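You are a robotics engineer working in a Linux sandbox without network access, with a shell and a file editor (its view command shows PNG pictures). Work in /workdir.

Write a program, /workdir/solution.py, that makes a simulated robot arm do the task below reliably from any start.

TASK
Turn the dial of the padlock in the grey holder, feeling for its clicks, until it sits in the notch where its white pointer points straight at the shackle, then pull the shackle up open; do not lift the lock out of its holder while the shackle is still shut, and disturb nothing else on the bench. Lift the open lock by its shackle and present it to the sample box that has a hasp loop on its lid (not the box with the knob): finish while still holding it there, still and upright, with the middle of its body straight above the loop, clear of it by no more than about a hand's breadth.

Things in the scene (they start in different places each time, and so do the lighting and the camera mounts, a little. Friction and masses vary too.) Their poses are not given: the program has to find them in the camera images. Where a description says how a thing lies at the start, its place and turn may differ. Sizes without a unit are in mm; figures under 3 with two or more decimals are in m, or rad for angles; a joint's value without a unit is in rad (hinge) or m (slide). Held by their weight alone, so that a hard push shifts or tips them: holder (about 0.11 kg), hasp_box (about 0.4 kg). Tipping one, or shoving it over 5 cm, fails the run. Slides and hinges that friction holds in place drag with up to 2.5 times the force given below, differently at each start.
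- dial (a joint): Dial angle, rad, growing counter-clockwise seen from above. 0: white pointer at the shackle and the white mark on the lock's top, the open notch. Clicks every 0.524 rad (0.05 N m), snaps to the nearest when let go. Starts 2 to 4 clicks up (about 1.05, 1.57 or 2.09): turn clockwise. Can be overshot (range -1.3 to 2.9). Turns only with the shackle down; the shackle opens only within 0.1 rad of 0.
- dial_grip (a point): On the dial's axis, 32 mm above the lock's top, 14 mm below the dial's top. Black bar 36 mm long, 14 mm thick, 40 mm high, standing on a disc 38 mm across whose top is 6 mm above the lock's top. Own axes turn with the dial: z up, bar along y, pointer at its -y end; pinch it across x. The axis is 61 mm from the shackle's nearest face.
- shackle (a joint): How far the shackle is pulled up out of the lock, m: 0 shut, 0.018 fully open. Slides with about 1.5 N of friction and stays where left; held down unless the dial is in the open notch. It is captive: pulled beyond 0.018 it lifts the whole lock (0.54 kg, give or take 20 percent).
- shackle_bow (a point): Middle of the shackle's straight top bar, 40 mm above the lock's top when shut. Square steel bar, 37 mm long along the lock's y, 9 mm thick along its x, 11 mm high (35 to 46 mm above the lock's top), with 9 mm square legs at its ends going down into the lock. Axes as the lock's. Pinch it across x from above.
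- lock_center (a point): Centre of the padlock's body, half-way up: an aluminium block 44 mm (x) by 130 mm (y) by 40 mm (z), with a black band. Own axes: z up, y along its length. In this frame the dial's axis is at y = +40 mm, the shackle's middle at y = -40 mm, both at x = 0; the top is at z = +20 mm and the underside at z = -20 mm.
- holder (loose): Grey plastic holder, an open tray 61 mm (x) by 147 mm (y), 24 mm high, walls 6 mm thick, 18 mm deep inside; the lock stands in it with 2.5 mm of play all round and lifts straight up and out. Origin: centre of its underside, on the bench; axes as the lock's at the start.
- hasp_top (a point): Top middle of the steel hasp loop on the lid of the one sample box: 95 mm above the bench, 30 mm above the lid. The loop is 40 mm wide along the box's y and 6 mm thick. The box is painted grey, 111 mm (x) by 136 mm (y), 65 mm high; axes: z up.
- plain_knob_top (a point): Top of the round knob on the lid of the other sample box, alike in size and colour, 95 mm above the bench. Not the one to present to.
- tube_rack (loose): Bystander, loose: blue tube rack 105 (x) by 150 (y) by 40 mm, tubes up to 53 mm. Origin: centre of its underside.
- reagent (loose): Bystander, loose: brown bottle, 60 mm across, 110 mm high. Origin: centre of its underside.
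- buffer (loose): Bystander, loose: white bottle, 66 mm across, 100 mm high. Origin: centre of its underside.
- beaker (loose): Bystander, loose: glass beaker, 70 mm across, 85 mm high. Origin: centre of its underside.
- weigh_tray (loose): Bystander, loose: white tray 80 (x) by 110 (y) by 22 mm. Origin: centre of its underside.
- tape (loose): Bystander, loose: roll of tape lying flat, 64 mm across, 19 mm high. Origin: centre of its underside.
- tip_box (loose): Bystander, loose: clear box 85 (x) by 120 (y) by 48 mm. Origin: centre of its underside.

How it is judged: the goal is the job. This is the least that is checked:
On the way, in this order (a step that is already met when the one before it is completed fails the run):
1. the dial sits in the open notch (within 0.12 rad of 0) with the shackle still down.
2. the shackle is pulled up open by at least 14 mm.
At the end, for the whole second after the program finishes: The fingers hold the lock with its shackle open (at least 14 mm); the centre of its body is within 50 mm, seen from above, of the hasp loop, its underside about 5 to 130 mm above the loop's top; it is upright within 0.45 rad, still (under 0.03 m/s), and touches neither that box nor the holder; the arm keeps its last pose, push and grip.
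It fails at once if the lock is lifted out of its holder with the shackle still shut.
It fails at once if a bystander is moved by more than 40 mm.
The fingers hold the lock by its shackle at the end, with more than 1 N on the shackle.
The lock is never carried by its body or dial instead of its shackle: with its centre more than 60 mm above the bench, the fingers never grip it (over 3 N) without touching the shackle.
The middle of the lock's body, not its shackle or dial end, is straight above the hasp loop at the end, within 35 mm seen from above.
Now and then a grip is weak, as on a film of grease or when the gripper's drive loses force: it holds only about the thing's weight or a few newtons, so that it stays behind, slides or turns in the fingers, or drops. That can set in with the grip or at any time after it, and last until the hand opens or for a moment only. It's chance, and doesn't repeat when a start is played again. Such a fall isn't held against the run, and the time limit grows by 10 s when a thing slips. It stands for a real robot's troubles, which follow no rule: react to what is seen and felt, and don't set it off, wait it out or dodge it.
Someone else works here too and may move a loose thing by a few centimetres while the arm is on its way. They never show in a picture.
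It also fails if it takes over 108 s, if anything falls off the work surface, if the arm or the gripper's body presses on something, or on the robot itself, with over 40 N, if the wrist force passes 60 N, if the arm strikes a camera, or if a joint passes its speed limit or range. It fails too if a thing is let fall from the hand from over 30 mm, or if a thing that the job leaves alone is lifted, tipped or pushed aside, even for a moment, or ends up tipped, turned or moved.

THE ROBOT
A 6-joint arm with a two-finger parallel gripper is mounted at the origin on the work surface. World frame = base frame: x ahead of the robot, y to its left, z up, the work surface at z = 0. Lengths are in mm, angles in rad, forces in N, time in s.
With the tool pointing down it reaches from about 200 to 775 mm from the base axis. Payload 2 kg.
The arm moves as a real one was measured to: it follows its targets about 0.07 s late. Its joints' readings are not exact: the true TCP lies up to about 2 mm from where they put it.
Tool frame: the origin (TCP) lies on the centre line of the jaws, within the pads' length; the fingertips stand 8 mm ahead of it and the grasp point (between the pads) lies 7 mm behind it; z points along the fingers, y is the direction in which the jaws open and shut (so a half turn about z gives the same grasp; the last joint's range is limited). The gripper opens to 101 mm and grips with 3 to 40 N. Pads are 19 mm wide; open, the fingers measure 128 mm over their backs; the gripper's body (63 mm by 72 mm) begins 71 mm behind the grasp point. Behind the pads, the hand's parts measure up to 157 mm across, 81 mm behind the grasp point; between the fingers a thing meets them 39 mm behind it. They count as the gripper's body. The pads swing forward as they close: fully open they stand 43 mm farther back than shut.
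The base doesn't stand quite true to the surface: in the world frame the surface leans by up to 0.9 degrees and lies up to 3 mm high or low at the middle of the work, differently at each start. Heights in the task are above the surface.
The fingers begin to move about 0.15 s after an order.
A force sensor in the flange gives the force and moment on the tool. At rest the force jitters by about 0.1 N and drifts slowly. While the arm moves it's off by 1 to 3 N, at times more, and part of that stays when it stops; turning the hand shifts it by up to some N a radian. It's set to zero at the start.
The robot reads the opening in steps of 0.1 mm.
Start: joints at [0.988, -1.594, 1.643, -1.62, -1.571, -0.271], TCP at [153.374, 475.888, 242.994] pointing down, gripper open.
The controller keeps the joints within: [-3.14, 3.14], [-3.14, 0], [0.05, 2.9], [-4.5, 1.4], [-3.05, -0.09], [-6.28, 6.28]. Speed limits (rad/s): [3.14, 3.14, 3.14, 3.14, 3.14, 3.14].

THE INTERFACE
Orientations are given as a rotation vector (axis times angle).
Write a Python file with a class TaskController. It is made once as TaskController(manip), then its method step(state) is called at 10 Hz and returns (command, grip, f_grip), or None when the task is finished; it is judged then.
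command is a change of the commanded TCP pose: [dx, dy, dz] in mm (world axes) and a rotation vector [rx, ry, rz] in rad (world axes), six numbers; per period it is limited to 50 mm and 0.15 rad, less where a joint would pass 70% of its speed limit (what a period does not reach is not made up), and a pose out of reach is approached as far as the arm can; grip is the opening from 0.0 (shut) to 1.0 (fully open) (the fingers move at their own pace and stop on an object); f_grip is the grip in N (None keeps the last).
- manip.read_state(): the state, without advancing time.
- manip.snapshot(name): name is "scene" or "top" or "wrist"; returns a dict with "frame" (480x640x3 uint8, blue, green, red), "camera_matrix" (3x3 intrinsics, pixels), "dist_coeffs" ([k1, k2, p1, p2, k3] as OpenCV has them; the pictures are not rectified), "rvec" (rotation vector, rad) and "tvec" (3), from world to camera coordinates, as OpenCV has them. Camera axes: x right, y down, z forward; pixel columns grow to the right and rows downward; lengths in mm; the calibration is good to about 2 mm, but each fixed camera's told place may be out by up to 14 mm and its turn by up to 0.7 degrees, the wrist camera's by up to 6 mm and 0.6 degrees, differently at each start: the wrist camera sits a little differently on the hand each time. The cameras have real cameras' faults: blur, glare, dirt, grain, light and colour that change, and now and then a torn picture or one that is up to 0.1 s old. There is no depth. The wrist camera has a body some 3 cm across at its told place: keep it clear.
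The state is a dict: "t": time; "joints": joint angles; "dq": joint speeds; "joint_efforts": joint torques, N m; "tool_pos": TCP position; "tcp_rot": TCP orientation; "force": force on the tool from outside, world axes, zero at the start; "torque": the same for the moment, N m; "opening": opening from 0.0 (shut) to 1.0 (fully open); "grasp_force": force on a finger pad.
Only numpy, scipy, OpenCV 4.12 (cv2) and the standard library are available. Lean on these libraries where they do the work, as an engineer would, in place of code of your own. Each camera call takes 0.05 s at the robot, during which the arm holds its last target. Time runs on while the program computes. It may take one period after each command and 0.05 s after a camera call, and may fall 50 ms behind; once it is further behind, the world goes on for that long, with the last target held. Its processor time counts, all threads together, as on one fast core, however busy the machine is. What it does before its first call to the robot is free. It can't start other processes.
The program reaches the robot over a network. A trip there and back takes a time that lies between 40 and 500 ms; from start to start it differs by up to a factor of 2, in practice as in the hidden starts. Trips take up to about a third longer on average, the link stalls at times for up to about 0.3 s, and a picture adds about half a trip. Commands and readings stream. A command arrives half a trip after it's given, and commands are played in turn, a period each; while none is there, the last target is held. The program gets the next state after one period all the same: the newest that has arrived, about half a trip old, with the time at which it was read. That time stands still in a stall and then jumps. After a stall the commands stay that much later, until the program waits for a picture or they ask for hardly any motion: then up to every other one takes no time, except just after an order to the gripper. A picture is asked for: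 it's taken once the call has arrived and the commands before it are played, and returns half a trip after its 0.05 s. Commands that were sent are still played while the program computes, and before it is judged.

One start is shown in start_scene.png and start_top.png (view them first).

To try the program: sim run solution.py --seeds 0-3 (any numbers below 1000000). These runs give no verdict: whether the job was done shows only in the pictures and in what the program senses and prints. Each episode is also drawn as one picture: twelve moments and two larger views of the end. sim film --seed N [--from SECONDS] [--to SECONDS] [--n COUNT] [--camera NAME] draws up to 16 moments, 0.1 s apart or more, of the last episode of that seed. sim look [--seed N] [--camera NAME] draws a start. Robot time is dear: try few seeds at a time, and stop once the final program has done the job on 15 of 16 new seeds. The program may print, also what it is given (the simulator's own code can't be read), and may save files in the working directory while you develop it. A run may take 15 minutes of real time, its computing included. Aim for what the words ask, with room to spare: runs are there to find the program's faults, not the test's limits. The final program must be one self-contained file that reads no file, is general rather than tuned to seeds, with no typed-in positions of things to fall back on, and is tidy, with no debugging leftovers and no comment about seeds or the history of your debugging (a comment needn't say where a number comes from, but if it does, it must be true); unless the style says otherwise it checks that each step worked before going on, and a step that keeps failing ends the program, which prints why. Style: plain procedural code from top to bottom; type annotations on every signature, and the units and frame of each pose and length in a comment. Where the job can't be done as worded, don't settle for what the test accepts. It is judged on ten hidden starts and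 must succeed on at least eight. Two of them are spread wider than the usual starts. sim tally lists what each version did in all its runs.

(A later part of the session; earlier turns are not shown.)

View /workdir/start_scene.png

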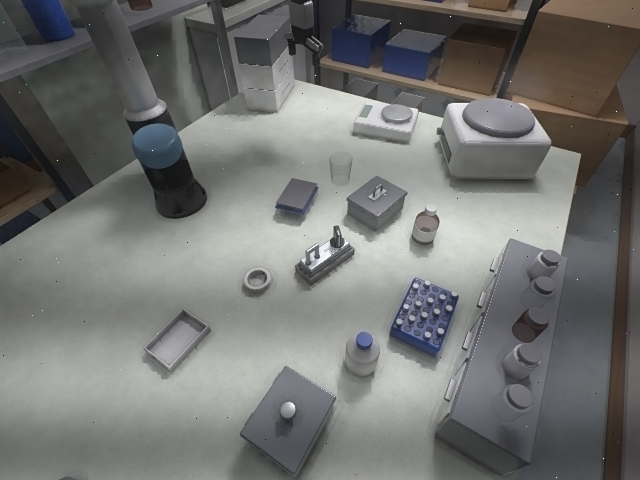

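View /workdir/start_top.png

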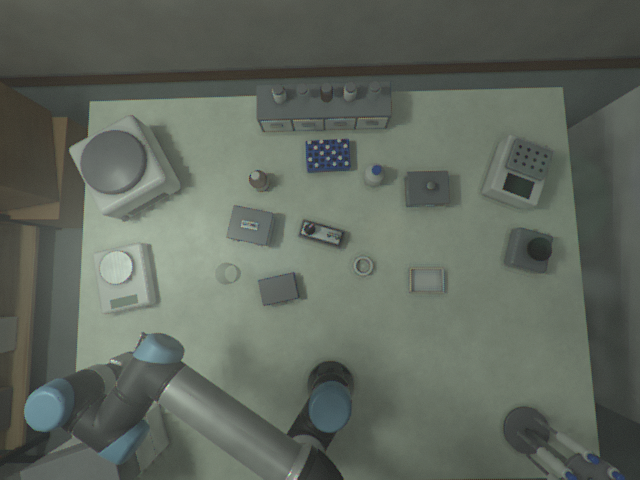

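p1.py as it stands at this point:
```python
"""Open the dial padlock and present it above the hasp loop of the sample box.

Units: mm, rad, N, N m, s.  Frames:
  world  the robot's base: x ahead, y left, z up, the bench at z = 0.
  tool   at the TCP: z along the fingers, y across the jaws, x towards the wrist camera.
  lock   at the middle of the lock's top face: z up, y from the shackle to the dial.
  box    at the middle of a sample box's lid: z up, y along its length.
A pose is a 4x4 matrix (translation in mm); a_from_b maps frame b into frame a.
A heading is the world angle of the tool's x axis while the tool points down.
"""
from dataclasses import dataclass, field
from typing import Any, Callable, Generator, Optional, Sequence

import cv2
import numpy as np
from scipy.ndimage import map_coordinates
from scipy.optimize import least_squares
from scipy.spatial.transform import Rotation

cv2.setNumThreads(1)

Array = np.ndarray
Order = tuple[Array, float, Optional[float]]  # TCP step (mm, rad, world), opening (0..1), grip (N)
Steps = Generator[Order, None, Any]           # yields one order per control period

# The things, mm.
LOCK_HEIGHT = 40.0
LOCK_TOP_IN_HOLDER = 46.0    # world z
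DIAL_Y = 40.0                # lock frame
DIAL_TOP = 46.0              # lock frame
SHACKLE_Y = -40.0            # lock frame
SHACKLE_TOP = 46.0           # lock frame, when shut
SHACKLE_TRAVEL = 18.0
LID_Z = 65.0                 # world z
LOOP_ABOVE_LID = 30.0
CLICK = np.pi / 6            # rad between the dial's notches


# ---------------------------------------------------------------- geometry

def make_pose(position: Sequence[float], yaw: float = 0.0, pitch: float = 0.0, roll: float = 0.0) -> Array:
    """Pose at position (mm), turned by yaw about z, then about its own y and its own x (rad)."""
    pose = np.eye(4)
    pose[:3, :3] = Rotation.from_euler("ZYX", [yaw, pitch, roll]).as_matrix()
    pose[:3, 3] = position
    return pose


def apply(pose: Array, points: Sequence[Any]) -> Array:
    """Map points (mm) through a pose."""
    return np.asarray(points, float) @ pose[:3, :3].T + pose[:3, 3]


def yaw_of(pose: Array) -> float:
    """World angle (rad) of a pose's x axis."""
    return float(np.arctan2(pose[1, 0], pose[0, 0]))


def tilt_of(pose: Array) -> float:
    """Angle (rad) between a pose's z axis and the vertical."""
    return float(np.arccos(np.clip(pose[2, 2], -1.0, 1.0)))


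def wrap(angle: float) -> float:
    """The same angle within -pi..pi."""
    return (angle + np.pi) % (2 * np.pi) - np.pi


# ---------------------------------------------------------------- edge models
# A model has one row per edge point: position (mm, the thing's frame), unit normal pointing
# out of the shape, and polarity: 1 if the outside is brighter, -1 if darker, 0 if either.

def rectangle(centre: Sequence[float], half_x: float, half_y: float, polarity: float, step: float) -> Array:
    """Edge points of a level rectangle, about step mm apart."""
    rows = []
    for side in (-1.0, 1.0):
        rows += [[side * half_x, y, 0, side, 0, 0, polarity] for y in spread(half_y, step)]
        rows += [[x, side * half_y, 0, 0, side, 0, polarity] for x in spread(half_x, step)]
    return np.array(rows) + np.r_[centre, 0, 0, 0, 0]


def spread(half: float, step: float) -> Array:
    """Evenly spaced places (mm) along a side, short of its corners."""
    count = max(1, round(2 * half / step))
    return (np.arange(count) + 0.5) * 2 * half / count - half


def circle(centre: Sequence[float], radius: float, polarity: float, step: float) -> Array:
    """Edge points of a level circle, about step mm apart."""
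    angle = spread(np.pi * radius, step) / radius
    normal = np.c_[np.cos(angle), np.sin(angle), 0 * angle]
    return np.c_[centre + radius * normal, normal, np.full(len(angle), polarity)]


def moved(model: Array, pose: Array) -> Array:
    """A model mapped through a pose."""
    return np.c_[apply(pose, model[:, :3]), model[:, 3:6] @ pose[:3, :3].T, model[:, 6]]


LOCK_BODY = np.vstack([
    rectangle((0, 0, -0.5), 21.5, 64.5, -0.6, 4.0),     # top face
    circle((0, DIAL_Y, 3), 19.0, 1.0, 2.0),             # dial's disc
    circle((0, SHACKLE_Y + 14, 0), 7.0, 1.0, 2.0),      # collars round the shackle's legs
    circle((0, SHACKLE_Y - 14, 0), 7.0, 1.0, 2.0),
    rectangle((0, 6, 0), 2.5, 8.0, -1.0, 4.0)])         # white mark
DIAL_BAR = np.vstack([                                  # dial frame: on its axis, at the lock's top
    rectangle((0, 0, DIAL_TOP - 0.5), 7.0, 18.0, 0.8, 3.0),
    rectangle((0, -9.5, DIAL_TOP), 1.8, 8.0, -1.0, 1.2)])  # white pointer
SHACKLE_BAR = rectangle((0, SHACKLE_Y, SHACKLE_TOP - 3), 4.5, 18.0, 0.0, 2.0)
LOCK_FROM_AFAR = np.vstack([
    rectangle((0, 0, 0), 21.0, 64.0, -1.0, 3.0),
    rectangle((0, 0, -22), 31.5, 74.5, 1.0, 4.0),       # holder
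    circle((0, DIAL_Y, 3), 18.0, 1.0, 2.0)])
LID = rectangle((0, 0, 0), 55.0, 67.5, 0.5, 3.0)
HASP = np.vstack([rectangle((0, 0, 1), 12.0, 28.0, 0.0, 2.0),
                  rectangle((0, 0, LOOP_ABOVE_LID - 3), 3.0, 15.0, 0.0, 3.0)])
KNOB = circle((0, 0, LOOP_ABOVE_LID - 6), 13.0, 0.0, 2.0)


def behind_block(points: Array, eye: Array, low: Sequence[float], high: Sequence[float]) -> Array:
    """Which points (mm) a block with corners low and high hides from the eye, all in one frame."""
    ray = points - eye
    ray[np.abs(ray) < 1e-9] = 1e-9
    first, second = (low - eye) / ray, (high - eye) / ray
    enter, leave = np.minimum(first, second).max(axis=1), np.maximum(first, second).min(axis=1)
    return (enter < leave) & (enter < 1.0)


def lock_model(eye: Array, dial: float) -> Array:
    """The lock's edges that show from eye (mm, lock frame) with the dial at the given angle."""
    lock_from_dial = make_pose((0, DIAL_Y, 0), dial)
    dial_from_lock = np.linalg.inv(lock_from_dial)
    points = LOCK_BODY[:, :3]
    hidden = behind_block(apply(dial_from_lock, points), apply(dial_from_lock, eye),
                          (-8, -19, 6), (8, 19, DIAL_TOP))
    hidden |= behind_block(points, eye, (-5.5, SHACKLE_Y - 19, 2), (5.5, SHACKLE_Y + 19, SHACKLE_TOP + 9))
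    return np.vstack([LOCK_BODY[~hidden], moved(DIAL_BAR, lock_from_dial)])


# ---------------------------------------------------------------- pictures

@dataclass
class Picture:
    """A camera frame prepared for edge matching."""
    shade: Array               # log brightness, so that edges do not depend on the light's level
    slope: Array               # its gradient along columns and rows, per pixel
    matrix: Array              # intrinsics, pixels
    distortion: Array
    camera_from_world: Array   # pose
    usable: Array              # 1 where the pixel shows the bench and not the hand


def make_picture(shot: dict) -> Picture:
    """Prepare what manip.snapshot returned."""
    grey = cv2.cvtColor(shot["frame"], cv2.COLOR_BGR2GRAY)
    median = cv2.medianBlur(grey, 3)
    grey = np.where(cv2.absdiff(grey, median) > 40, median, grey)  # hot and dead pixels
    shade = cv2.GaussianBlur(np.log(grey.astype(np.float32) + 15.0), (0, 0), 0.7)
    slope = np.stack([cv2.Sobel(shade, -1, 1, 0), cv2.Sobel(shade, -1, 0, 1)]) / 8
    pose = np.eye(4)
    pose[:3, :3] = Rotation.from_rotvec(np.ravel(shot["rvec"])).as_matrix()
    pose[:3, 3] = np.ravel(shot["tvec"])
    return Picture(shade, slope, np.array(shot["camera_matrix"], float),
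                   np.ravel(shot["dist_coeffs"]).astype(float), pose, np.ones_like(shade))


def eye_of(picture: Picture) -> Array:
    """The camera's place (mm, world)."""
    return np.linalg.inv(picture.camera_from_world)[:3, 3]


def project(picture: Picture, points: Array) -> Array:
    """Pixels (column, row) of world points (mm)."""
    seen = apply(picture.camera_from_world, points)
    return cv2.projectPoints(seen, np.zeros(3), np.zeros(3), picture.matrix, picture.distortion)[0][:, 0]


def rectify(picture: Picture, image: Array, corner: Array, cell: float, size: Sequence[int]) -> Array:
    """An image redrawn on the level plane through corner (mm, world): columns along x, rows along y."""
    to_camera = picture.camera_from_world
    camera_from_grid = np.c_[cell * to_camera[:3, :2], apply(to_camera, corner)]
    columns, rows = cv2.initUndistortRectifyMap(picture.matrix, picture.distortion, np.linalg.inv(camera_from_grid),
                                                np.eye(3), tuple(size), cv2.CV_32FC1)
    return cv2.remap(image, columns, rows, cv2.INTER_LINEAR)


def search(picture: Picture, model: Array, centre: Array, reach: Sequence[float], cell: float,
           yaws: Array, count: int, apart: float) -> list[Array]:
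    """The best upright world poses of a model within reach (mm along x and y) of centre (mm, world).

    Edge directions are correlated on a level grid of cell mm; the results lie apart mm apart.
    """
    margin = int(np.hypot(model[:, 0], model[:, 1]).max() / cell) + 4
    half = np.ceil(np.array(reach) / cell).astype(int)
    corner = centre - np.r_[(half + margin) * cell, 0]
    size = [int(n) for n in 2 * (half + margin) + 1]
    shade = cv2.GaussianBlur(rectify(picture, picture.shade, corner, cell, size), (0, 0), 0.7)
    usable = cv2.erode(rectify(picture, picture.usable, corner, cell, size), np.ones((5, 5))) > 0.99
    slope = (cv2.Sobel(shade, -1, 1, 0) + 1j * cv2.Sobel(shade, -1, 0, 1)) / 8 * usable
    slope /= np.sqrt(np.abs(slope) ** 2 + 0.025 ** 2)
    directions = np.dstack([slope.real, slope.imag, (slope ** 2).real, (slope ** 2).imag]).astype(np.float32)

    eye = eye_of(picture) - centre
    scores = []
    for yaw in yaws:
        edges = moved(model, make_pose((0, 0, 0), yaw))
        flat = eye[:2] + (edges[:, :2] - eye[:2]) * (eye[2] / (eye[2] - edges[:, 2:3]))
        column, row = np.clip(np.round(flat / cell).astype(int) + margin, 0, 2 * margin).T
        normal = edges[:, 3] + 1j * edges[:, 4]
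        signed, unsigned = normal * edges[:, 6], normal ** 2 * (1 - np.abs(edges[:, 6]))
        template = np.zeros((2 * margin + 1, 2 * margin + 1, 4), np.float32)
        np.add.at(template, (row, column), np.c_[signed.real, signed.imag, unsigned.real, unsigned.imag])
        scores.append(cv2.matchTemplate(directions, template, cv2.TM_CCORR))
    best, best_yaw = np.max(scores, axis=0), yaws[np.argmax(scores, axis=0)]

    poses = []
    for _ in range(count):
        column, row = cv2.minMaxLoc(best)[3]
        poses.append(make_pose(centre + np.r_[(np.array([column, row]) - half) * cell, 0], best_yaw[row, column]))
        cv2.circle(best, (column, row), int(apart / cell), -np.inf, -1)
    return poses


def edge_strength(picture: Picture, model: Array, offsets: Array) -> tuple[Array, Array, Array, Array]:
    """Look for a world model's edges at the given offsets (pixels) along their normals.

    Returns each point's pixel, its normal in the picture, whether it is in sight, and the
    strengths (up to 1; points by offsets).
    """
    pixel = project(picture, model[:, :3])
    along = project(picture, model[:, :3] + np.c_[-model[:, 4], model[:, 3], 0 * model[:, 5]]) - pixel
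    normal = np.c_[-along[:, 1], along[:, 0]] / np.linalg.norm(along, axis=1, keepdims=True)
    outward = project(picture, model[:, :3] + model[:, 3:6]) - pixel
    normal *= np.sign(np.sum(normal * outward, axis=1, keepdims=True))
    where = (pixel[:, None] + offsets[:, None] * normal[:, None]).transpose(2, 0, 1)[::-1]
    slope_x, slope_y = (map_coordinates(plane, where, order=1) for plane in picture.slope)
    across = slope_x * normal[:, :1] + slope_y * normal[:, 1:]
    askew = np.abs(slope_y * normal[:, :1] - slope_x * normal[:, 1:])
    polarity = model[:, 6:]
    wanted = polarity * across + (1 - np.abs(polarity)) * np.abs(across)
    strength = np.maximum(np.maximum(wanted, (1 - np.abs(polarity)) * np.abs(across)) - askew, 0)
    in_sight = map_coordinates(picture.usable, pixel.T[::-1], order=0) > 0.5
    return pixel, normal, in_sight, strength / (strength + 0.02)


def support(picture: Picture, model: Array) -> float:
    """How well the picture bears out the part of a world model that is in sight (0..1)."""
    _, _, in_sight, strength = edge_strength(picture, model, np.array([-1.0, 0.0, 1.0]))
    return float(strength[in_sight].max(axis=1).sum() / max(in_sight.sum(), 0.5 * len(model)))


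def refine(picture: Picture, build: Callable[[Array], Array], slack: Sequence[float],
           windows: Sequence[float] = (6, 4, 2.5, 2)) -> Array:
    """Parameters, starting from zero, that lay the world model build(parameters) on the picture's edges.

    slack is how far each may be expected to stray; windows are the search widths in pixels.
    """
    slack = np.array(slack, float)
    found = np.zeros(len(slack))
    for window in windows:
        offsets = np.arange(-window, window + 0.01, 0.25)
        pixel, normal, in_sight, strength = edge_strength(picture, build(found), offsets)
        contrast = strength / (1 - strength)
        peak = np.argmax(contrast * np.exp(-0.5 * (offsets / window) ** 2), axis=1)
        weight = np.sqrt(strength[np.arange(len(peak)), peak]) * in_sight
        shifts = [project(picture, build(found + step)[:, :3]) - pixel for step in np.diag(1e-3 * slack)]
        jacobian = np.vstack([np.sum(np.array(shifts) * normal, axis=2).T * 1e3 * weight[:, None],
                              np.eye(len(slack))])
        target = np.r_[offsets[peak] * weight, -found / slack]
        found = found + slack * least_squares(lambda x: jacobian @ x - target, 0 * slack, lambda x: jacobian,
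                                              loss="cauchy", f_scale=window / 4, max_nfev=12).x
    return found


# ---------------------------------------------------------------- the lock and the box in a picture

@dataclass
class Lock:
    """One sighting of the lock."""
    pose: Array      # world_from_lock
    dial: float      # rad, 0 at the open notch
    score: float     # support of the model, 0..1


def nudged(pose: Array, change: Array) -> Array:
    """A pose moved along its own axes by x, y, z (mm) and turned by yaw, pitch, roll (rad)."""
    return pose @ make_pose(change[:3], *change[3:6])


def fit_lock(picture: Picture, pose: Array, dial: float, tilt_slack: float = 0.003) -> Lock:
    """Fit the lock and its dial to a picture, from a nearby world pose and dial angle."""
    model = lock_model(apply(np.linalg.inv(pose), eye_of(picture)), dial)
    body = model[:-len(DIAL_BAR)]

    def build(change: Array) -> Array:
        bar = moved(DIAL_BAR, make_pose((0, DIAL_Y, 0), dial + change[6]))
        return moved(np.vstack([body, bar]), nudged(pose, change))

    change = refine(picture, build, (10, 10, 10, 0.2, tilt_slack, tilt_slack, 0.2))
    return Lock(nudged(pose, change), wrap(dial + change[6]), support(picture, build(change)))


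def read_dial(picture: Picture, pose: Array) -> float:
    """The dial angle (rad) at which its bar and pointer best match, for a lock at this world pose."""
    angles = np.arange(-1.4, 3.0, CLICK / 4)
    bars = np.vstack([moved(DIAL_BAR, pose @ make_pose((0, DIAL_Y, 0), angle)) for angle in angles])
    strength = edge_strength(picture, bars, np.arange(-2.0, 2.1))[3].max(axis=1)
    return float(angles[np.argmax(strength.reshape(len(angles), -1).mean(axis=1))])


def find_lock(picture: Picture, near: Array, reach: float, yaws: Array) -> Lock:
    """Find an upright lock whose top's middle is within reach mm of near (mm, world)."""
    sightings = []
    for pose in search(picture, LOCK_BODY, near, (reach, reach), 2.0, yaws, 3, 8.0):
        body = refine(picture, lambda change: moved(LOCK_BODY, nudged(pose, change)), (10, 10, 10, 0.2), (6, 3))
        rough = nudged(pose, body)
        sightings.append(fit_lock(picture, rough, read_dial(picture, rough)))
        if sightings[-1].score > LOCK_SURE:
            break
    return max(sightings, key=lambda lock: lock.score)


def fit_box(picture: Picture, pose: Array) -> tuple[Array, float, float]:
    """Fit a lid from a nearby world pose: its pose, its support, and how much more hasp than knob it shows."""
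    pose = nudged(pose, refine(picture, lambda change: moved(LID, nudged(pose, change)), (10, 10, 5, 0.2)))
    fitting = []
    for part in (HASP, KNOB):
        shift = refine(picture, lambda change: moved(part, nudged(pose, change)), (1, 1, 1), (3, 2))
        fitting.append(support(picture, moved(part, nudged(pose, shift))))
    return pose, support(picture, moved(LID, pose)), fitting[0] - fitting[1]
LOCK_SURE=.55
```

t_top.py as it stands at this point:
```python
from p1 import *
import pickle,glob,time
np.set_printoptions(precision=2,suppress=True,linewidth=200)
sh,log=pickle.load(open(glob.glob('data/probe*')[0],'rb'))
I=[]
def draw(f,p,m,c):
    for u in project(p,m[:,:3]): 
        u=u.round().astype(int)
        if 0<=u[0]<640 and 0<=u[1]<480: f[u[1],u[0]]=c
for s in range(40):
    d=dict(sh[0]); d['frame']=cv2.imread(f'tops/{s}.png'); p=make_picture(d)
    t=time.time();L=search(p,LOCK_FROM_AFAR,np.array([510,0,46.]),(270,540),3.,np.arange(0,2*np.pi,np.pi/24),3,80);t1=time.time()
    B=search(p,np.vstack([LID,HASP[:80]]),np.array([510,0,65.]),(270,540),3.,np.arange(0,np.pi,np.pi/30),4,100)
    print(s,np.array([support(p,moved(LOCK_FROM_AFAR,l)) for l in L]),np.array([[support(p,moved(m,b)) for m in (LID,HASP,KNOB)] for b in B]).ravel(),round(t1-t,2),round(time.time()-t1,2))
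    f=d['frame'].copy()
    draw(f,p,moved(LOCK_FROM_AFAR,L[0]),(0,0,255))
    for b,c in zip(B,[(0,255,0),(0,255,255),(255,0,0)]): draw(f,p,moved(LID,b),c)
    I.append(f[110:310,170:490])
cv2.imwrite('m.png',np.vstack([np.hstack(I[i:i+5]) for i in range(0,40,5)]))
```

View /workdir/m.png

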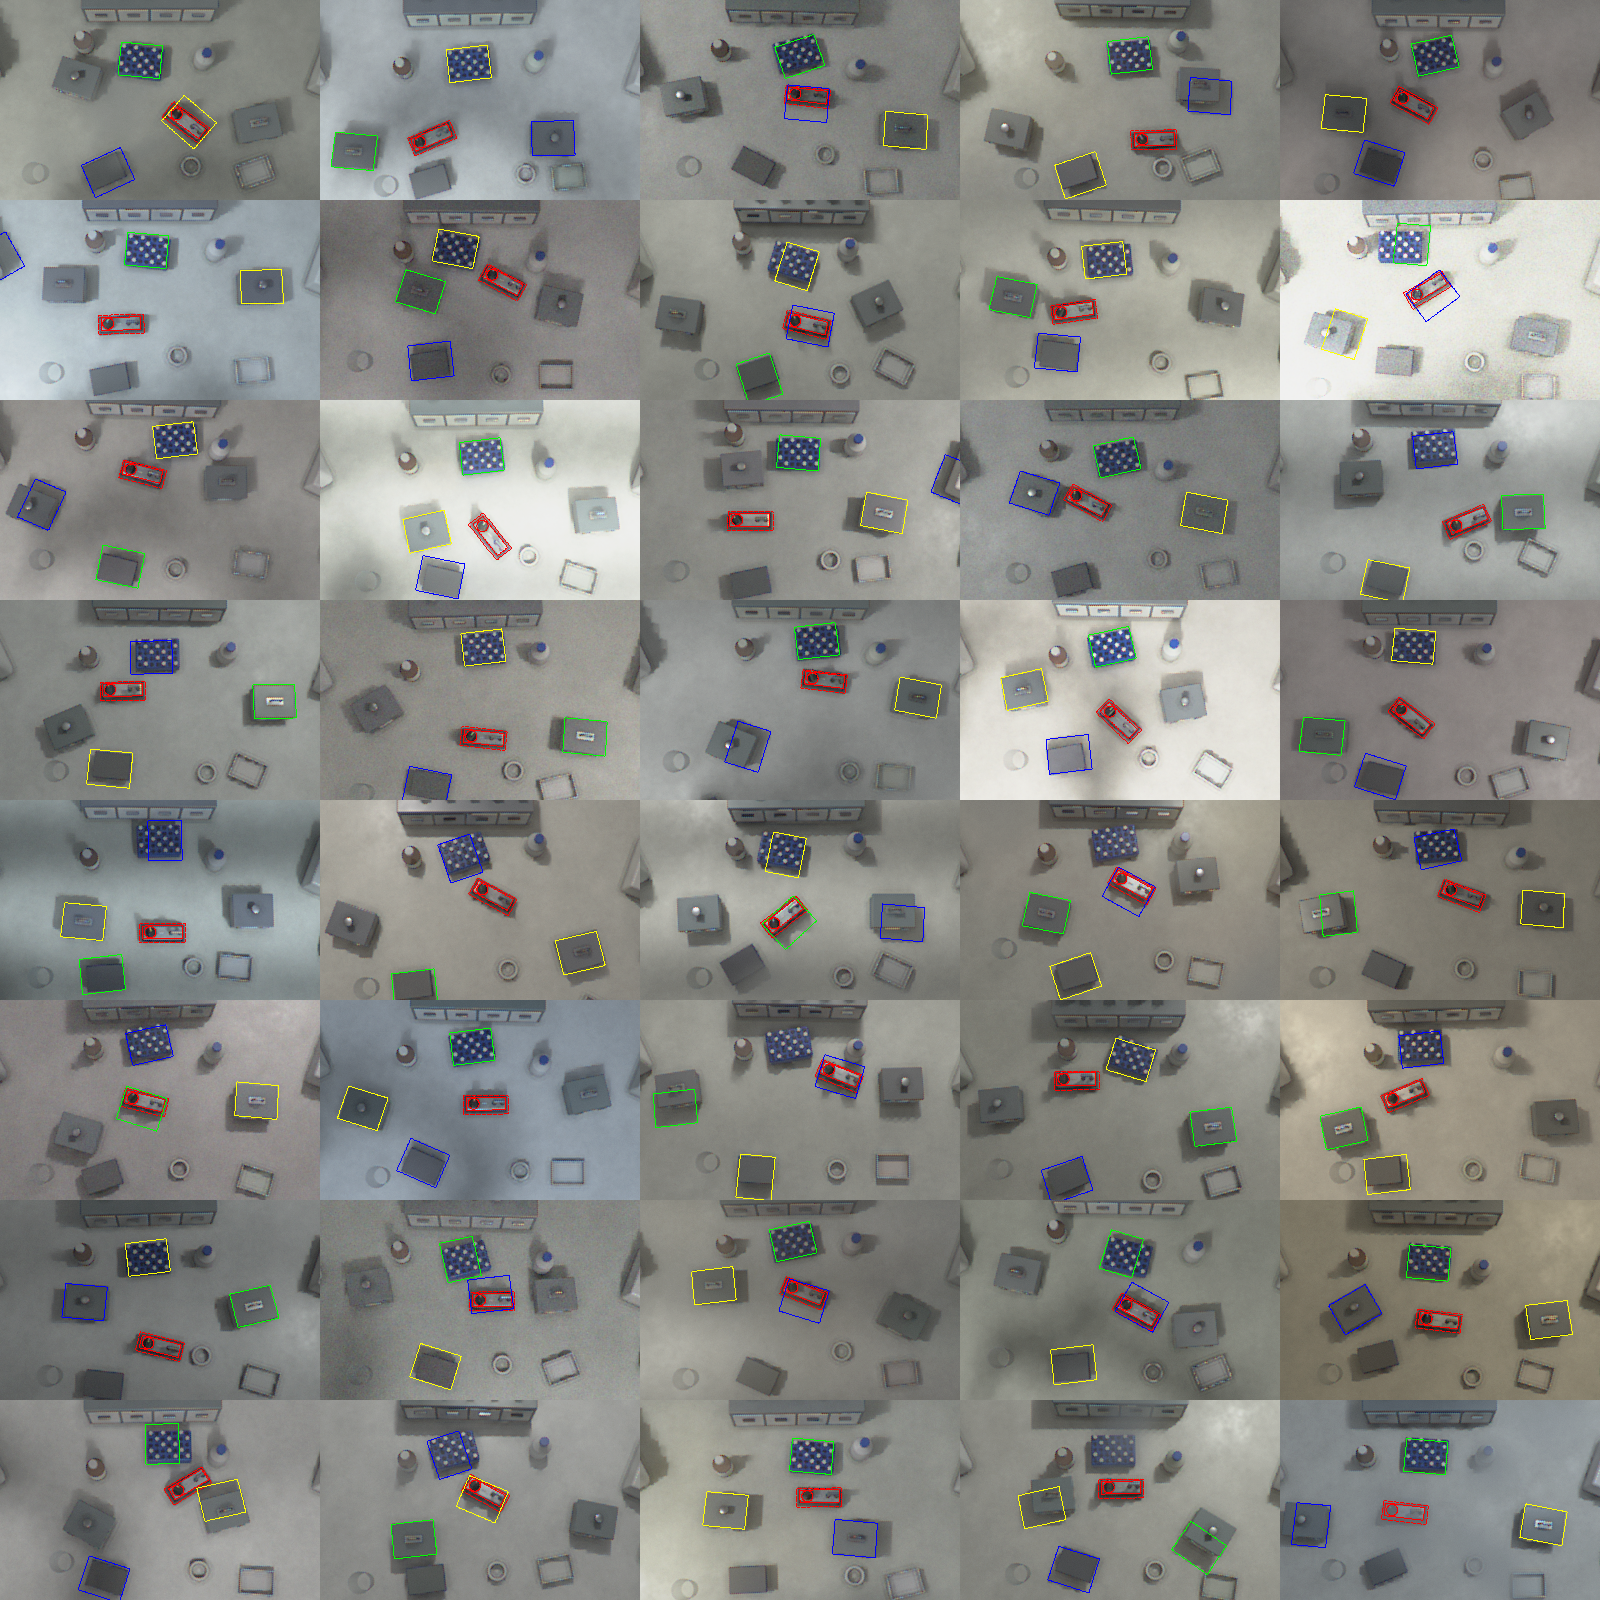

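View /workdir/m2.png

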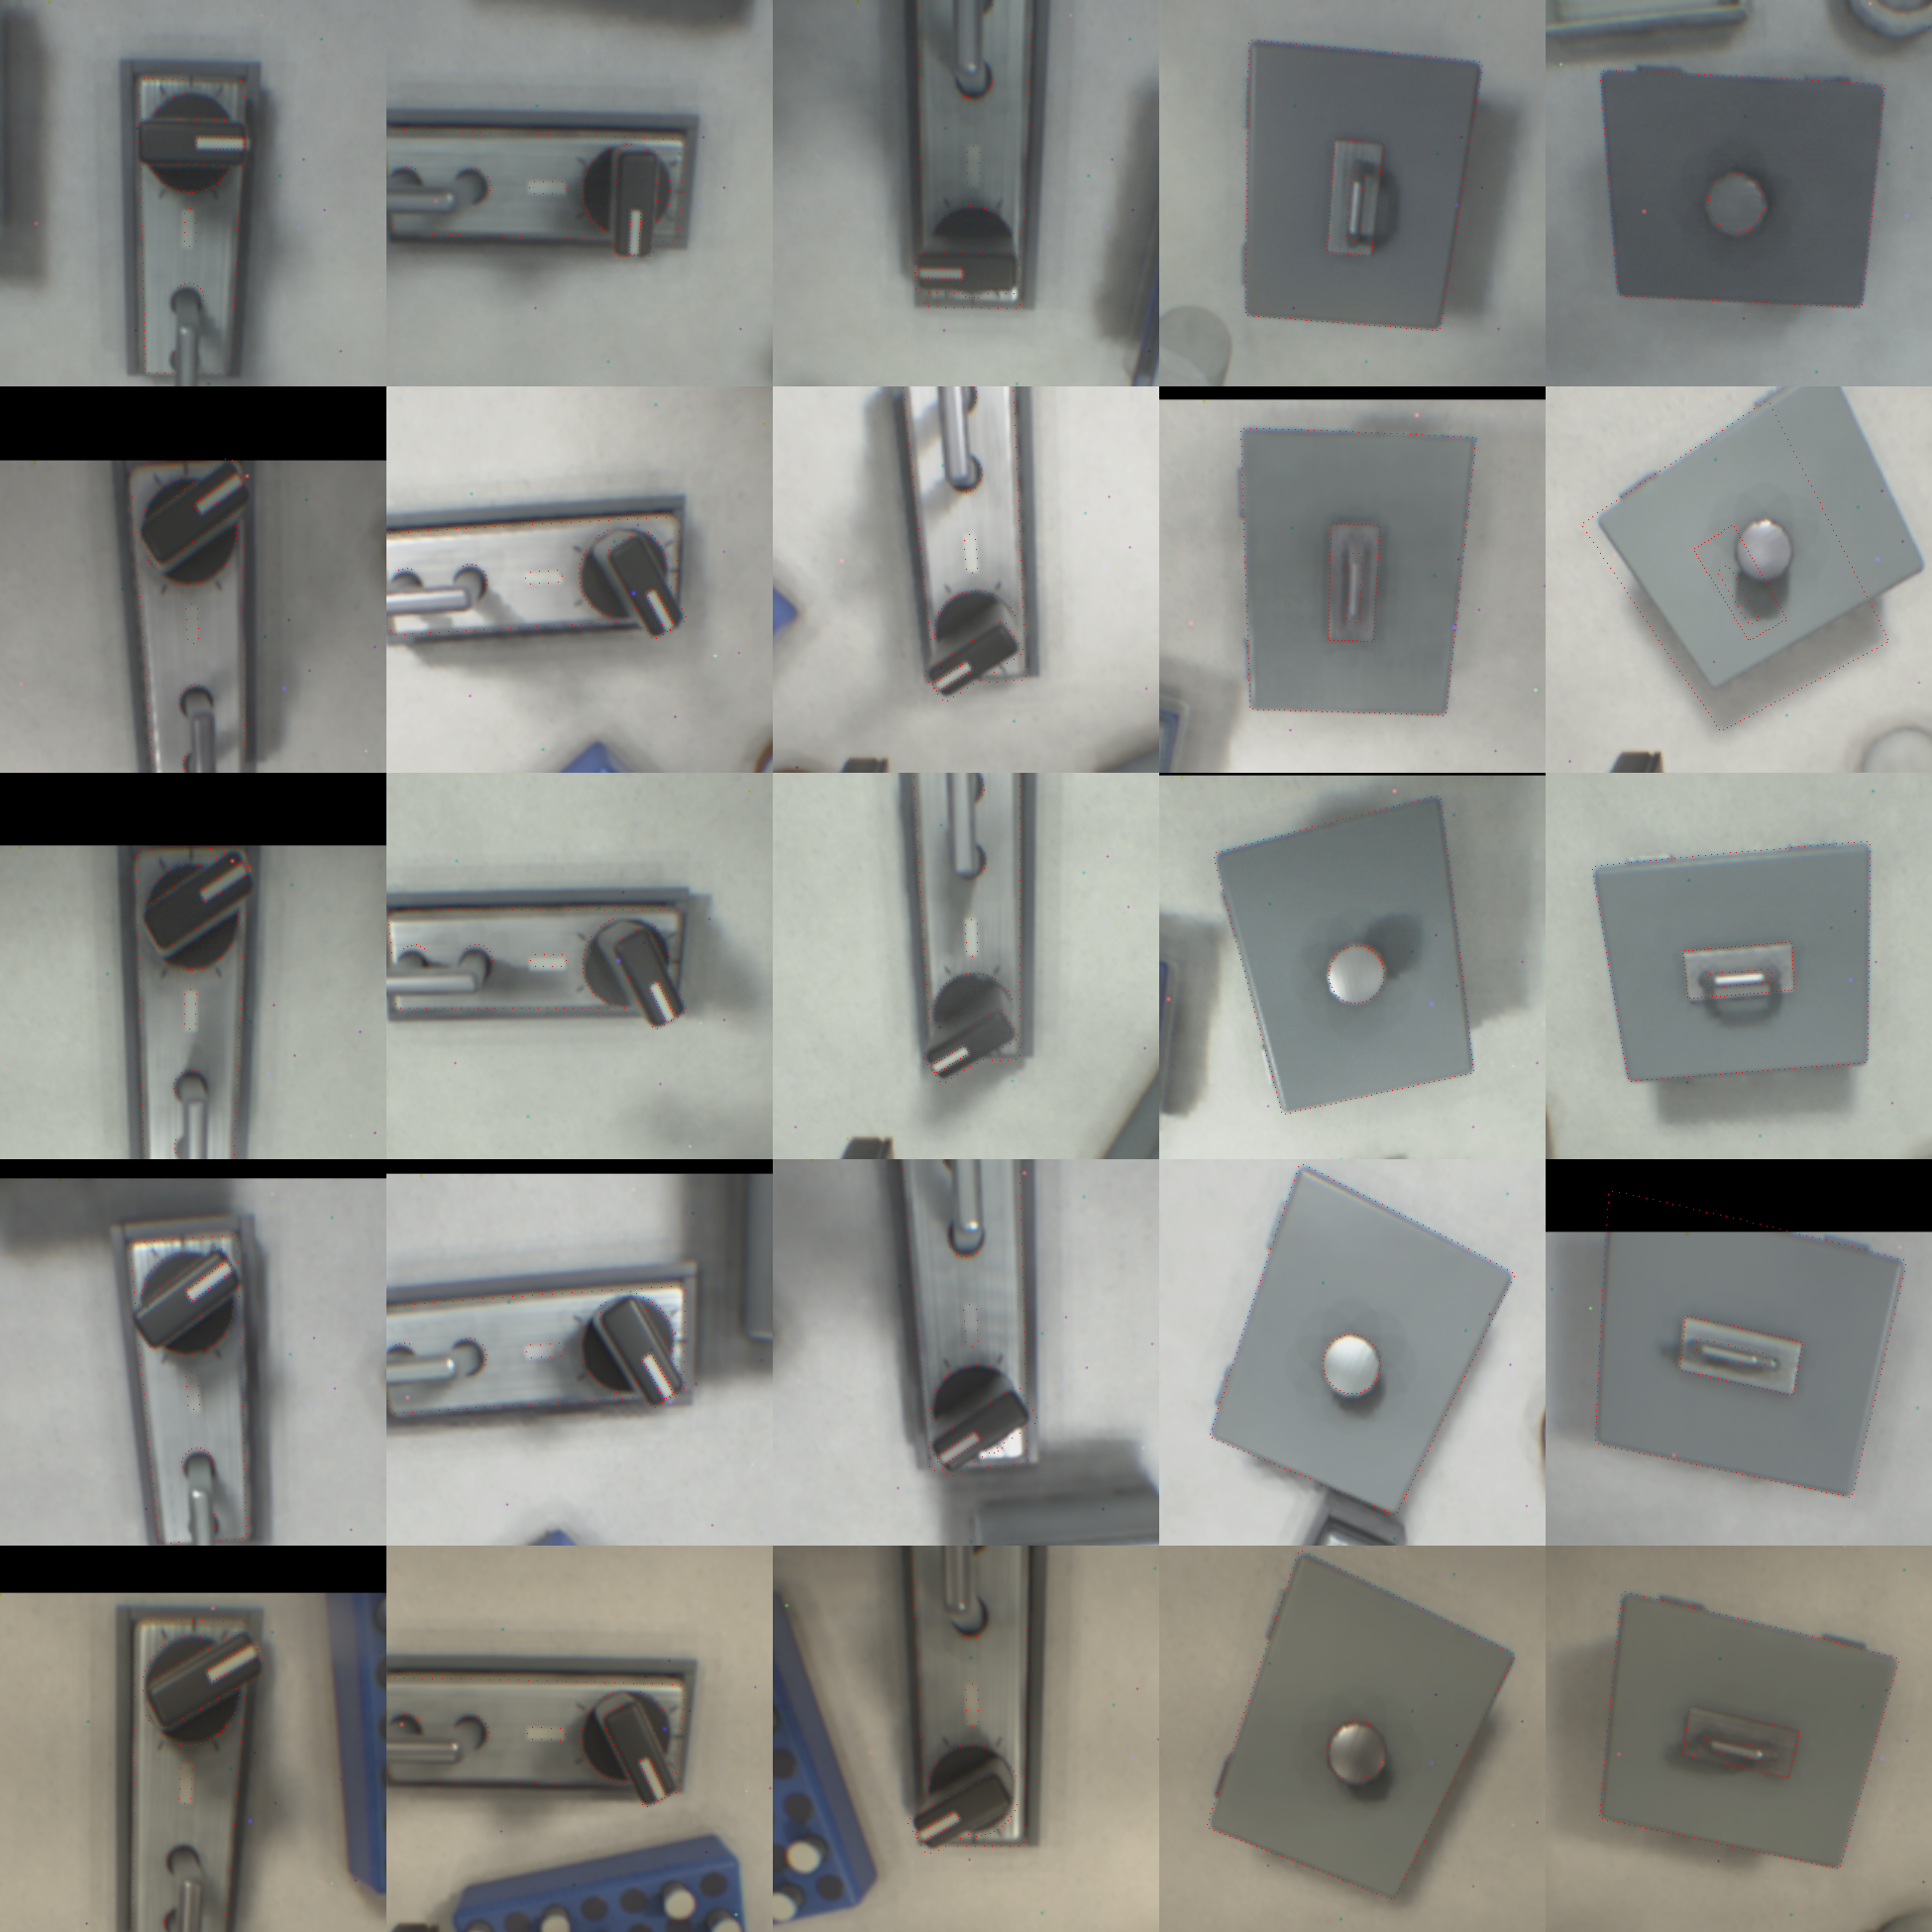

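```bash
cd /workdir; python3 - <<'E'
s=open('p1.py').read()
s=s.replace("""1 if the outside is brighter, -1 if darker, 0 if either.
""","""1 if the outside is brighter, -1 if darker, 0 if either.
# A row without a normal marks a plain spot, where no edge should show.
""")
s=s.replace("""LID = rectangle((0, 0, 0), 55.0, 67.5, 0.5, 3.0)
""","""LID = rectangle((0, 0, 0), 55.0, 67.5, 0.15, 3.0)
LID_PLAIN = np.array([[x, y, 0, 0, 0, 0, 0] for x in spread(48, 7) for y in spread(60, 7)
                      if abs(x) > 22 or abs(y) > 38])
""")
s=s.replace("""    directions = np.dstack([slope.real, slope.imag, (slope ** 2).real, (slope ** 2).imag]).astype(np.float32)
""","""    directions = np.dstack([slope.real, slope.imag, (slope ** 2).real, (slope ** 2).imag,
                            np.abs(slope) ** 2]).astype(np.float32)
""")
s=s.replace("""2 * margin + 1, 4), np.float32)
        np.add.at(template, (row, column), np.c_[signed.real, signed.imag, unsigned.real, unsigned.imag])""","""2 * margin + 1, 5), np.float32)
        np.add.at(template, (row, column),
                  np.c_[signed.real, signed.imag, unsigned.real, unsigned.imag, np.abs(normal) - 1])""")
s=s.replace("LOCK_SURE=.55","""
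def box_candidates(picture: Picture, near: Array, reach: Sequence[float], count: int) -> list[tuple[Array, float, float]]:
    model = np.vstack([LID, LID_PLAIN])
    return [fit_box(picture, pose) for pose in search(picture, model, near, reach, 3.0, np.arange(0, np.pi, np.pi / 30), count, 15.0)]
LOCK_SURE=.55""")
open('p1.py','w').write(s)
E
cat > t_top.py <<'E'
from p1 import *
import pickle,glob,time
np.set_printoptions(precision=2,suppress=True,linewidth=250)
sh,log=pickle.load(open(glob.glob('data/probe*')[0],'rb'))
I=[]
def draw(f,p,m,c):
    for u in project(p,m[:,:3]): 
        u=u.round().astype(int)
        if 0<=u[0]<640 and 0<=u[1]<480: f[u[1],u[0]]=c
for s in range(40):
    d=dict(sh[0]); d['frame']=cv2.imread(f'tops/{s}.png'); p=make_picture(d)
    t1=time.time()
    B=search(p,np.vstack([LID,LID_PLAIN]),np.array([510,0,65.]),(270,540),3.,np.arange(0,np.pi,np.pi/30),16,15)
    S=np.array([[support(p,moved(m,b)) for m in (LID,HASP)]+[map_coordinates(np.hypot(*p.slope),project(p,moved(LID_PLAIN,b)[:,:3]).T[::-1],order=1).mean()] for b in B])
    sc=S[:,0]+.7*S[:,1]-10*S[:,2]
    keep=[]
    for i in np.argsort(-sc):
        if all(np.linalg.norm(B[i][:3,3]-B[j][:3,3])>90 for j in keep): keep.append(i)
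    B=[B[i] for i in keep]
    print(s,sc[keep[:4]],keep[:3],S[keep[:3]].ravel(),round(time.time()-t1,2))
    f=d['frame'].copy()
    for b,c in zip(B,[(0,255,0),(0,255,255),(255,0,0)]): draw(f,p,moved(LID,b),c)
    I.append(f[110:310,170:490])
cv2.imwrite('m.png',np.vstack([np.hstack(I[i:i+5]) for i in range(0,40,5)]))
E
python3 t_top.py
```

View /workdir/m.png

```text
0 [0.89 0.78 0.39 0.3 ] [np.int64(1), np.int64(0), np.int64(5)] [0.59 0.5  0.01 0.62 0.38 0.01 0.43 0.15 0.01] 0.95
1 [0.98 0.89 0.5  0.4 ] [np.int64(1), np.int64(0), np.int64(3)] [0.71 0.53 0.01 0.76 0.32 0.01 0.61 0.13 0.02] 0.84
2 [0.84 0.8  0.46 0.39] [np.int64(0), np.int64(1), np.int64(4)] [0.71 0.4  0.01 0.58 0.49 0.01 0.5  0.21 0.02] 0.85
3 [0.91 0.87 0.42 0.32] [np.int64(0), np.int64(1), np.int64(4)] [0.74 0.38 0.01 0.68 0.4  0.01 0.46 0.11 0.01] 0.85
4 [0.9  0.75 0.48 0.34] [np.int64(0), np.int64(1), np.int64(2)] [0.6  0.54 0.01 0.64 0.32 0.01 0.53 0.16 0.02] 0.85
5 [0.89 0.86 0.44 0.27] [np.int64(1), np.int64(0), np.int64(4)] [0.67 0.42 0.01 0.75 0.27 0.01 0.49 0.08 0.01] 0.86
6 [0.99 0.77 0.47 0.38] [np.int64(0), np.int64(1), np.int64(7)] [0.74 0.57 0.01 0.65 0.42 0.02 0.62 0.25 0.03] 0.84
7 [0.97 0.86 0.65 0.37] [np.int64(0), np.int64(1), np.int64(2)] [0.73 0.46 0.01 0.73 0.34 0.01 0.76 0.15 0.02] 0.84
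8 [1.02 0.81 0.44 0.39] [np.int64(0), np.int64(1), np.int64(4)] [0.68 0.59 0.01 0.65 0.39 0.01 0.65 0.08 0.03] 0.86
9 [0.76 0.72 0.43 0.39] [np.int64(0), np.int64(4), np.int64(3)] [0.63 0.39 0.01 0.58 0.48 0.02 0.48 0.14 0.01] 0.87
10 [0.83 0.78 0.41 0.34] [np.int64(1), np.int64(0), np.int64(9)] [0.59 0.46 0.01 0.67 0.31 0.01 0.5  0.17 0.02] 0.93
11 [0.87 0.82 0.5  0.39] [np.int64(1), np.int64(0), np.int64(2)] [0.62 0.45 0.01 0.67 0.35 0.01 0.68 0.12 0.03] 1.07
12 [1.15 0.86 0.39 0.36] [np.int64(0), np.int64(1), np.int64(8)] [0.7  0.74 0.01 0.65 0.42 0.01 0.41 0.08 0.01] 0.93
13 [0.95 0.86 0.45 0.36] [np.int64(0), np.int64(1), np.int64(5)] [0.71 0.5  0.01 0.63 0.51 0.01 0.5  0.21 0.02] 0.9
14 [1.15 0.81 0.52 0.52] [np.int64(0), np.int64(1), np.int64(10)] [0.73 0.7  0.01 0.68 0.35 0.01 0.58 0.13 0.01] 0.98
15 [1.17 0.86 0.48 0.41] [np.int64(0), np.int64(1), np.int64(2)] [0.73 0.78 0.01 0.66 0.4  0.01 0.69 0.09 0.03] 1.01
16 [1.16 0.64 0.42 0.38] [np.int64(0), np.int64(1), np.int64(3)] [0.74 0.77 0.01 0.6  0.25 0.01 0.58 0.14 0.03] 0.99
17 [0.93 0.92 0.36 0.34] [np.int64(0), np.int64(1), np.int64(6)] [0.74 0.38 0.01 0.53 0.63 0.01 0.34 0.1  0.  ] 0.93
18 [0.94 0.81 0.35 0.25] [np.int64(0), np.int64(1), np.int64(6)] [0.7  0.48 0.01 0.69 0.34 0.01 0.62 0.07 0.03] 0.95
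19 [0.93 0.91 0.36 0.34] [np.int64(3), np.int64(0), np.int64(6)] [0.68 0.53 0.01 0.64 0.48 0.01 0.39 0.16 0.01] 0.97
20 [0.97 0.84 0.51 0.41] [np.int64(0), np.int64(1), np.int64(3)] [0.69 0.52 0.01 0.7  0.37 0.01 0.72 0.17 0.03] 0.84
21 [0.89 0.86 0.44 0.4 ] [np.int64(1), np.int64(0), np.int64(2)] [0.66 0.47 0.01 0.71 0.37 0.01 0.73 0.09 0.04] 0.86
22 [0.92 0.89 0.55 0.39] [np.int64(1), np.int64(0), np.int64(2)] [0.64 0.52 0.01 0.74 0.39 0.01 0.61 0.08 0.01] 0.84
23 [1.09 0.8  0.46 0.46] [np.int64(0), np.int64(1), np.int64(3)] [0.73 0.63 0.01 0.67 0.35 0.01 0.46 0.09 0.01] 0.84
24 [0.99 0.85 0.46 0.43] [np.int64(1), np.int64(0), np.int64(2)] [0.67 0.68 0.02 0.63 0.43 0.01 0.49 0.13 0.01] 0.94
25 [1.05 0.77 0.41 0.36] [np.int64(0), np.int64(1), np.int64(2)] [0.71 0.65 0.01 0.68 0.34 0.02 0.38 0.14 0.01] 0.95
26 [0.92 0.86 0.45 0.38] [np.int64(2), np.int64(0), np.int64(7)] [0.65 0.49 0.01 0.72 0.32 0.01 0.54 0.15 0.02] 1.14
27 [0.9  0.76 0.66 0.36] [np.int64(2), np.int64(1), np.int64(0)] [0.67 0.47 0.01 0.7  0.31 0.02 0.73 0.11 0.02] 0.88
28 [1.14 0.8  0.39 0.33] [np.int64(0), np.int64(1), np.int64(2)] [0.71 0.73 0.01 0.64 0.36 0.01 0.39 0.08 0.01] 1.1
29 [1.11 0.87 0.45 0.34] [np.int64(0), np.int64(1), np.int64(5)] [0.7  0.74 0.01 0.68 0.41 0.01 0.44 0.08 0.01] 0.89
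30 [1.25 0.9  0.38 0.33] [np.int64(0), np.int64(1), np.int64(6)] [0.78 0.8  0.01 0.7  0.42 0.01 0.39 0.21 0.02] 1.14
31 [0.8  0.61 0.51 0.46] [np.int64(1), np.int64(5), np.int64(0)] [0.63 0.43 0.01 0.52 0.35 0.02 0.7  0.19 0.03] 0.97
32 [1.01 0.66 0.44 0.35] [np.int64(0), np.int64(3), np.int64(6)] [0.68 0.56 0.01 0.48 0.4  0.01 0.45 0.18 0.01] 0.79
33 [0.94 0.73 0.43 0.34] [np.int64(0), np.int64(1), np.int64(2)] [0.65 0.52 0.01 0.6  0.37 0.01 0.48 0.13 0.01] 0.91
34 [1.13 0.96 0.41 0.4 ] [np.int64(1), np.int64(0), np.int64(2)] [0.73 0.71 0.01 0.7  0.5  0.01 0.4  0.09 0.01] 0.99
35 [0.99 0.68 0.53 0.32] [np.int64(0), np.int64(1), np.int64(2)] [0.75 0.43 0.01 0.57 0.29 0.01 0.53 0.21 0.02] 0.99
36 [1.14 0.79 0.51 0.42] [np.int64(0), np.int64(1), np.int64(3)] [0.75 0.67 0.01 0.68 0.31 0.01 0.67 0.14 0.03] 0.99
37 [0.98 0.97 0.51 0.42] [np.int64(0), np.int64(1), np.int64(2)] [0.68 0.53 0.01 0.67 0.52 0.01 0.53 0.15 0.01] 1.01
38 [0.9  0.77 0.46 0.39] [np.int64(1), np.int64(0), np.int64(2)] [0.64 0.47 0.01 0.72 0.3  0.02 0.62 0.1  0.02] 0.99
39 [1.1  0.76 0.39 0.35] [np.int64(0), np.int64(1), np.int64(6)] [0.67 0.78 0.01 0.58 0.37 0.01 0.37 0.1  0.01] 0.88
```

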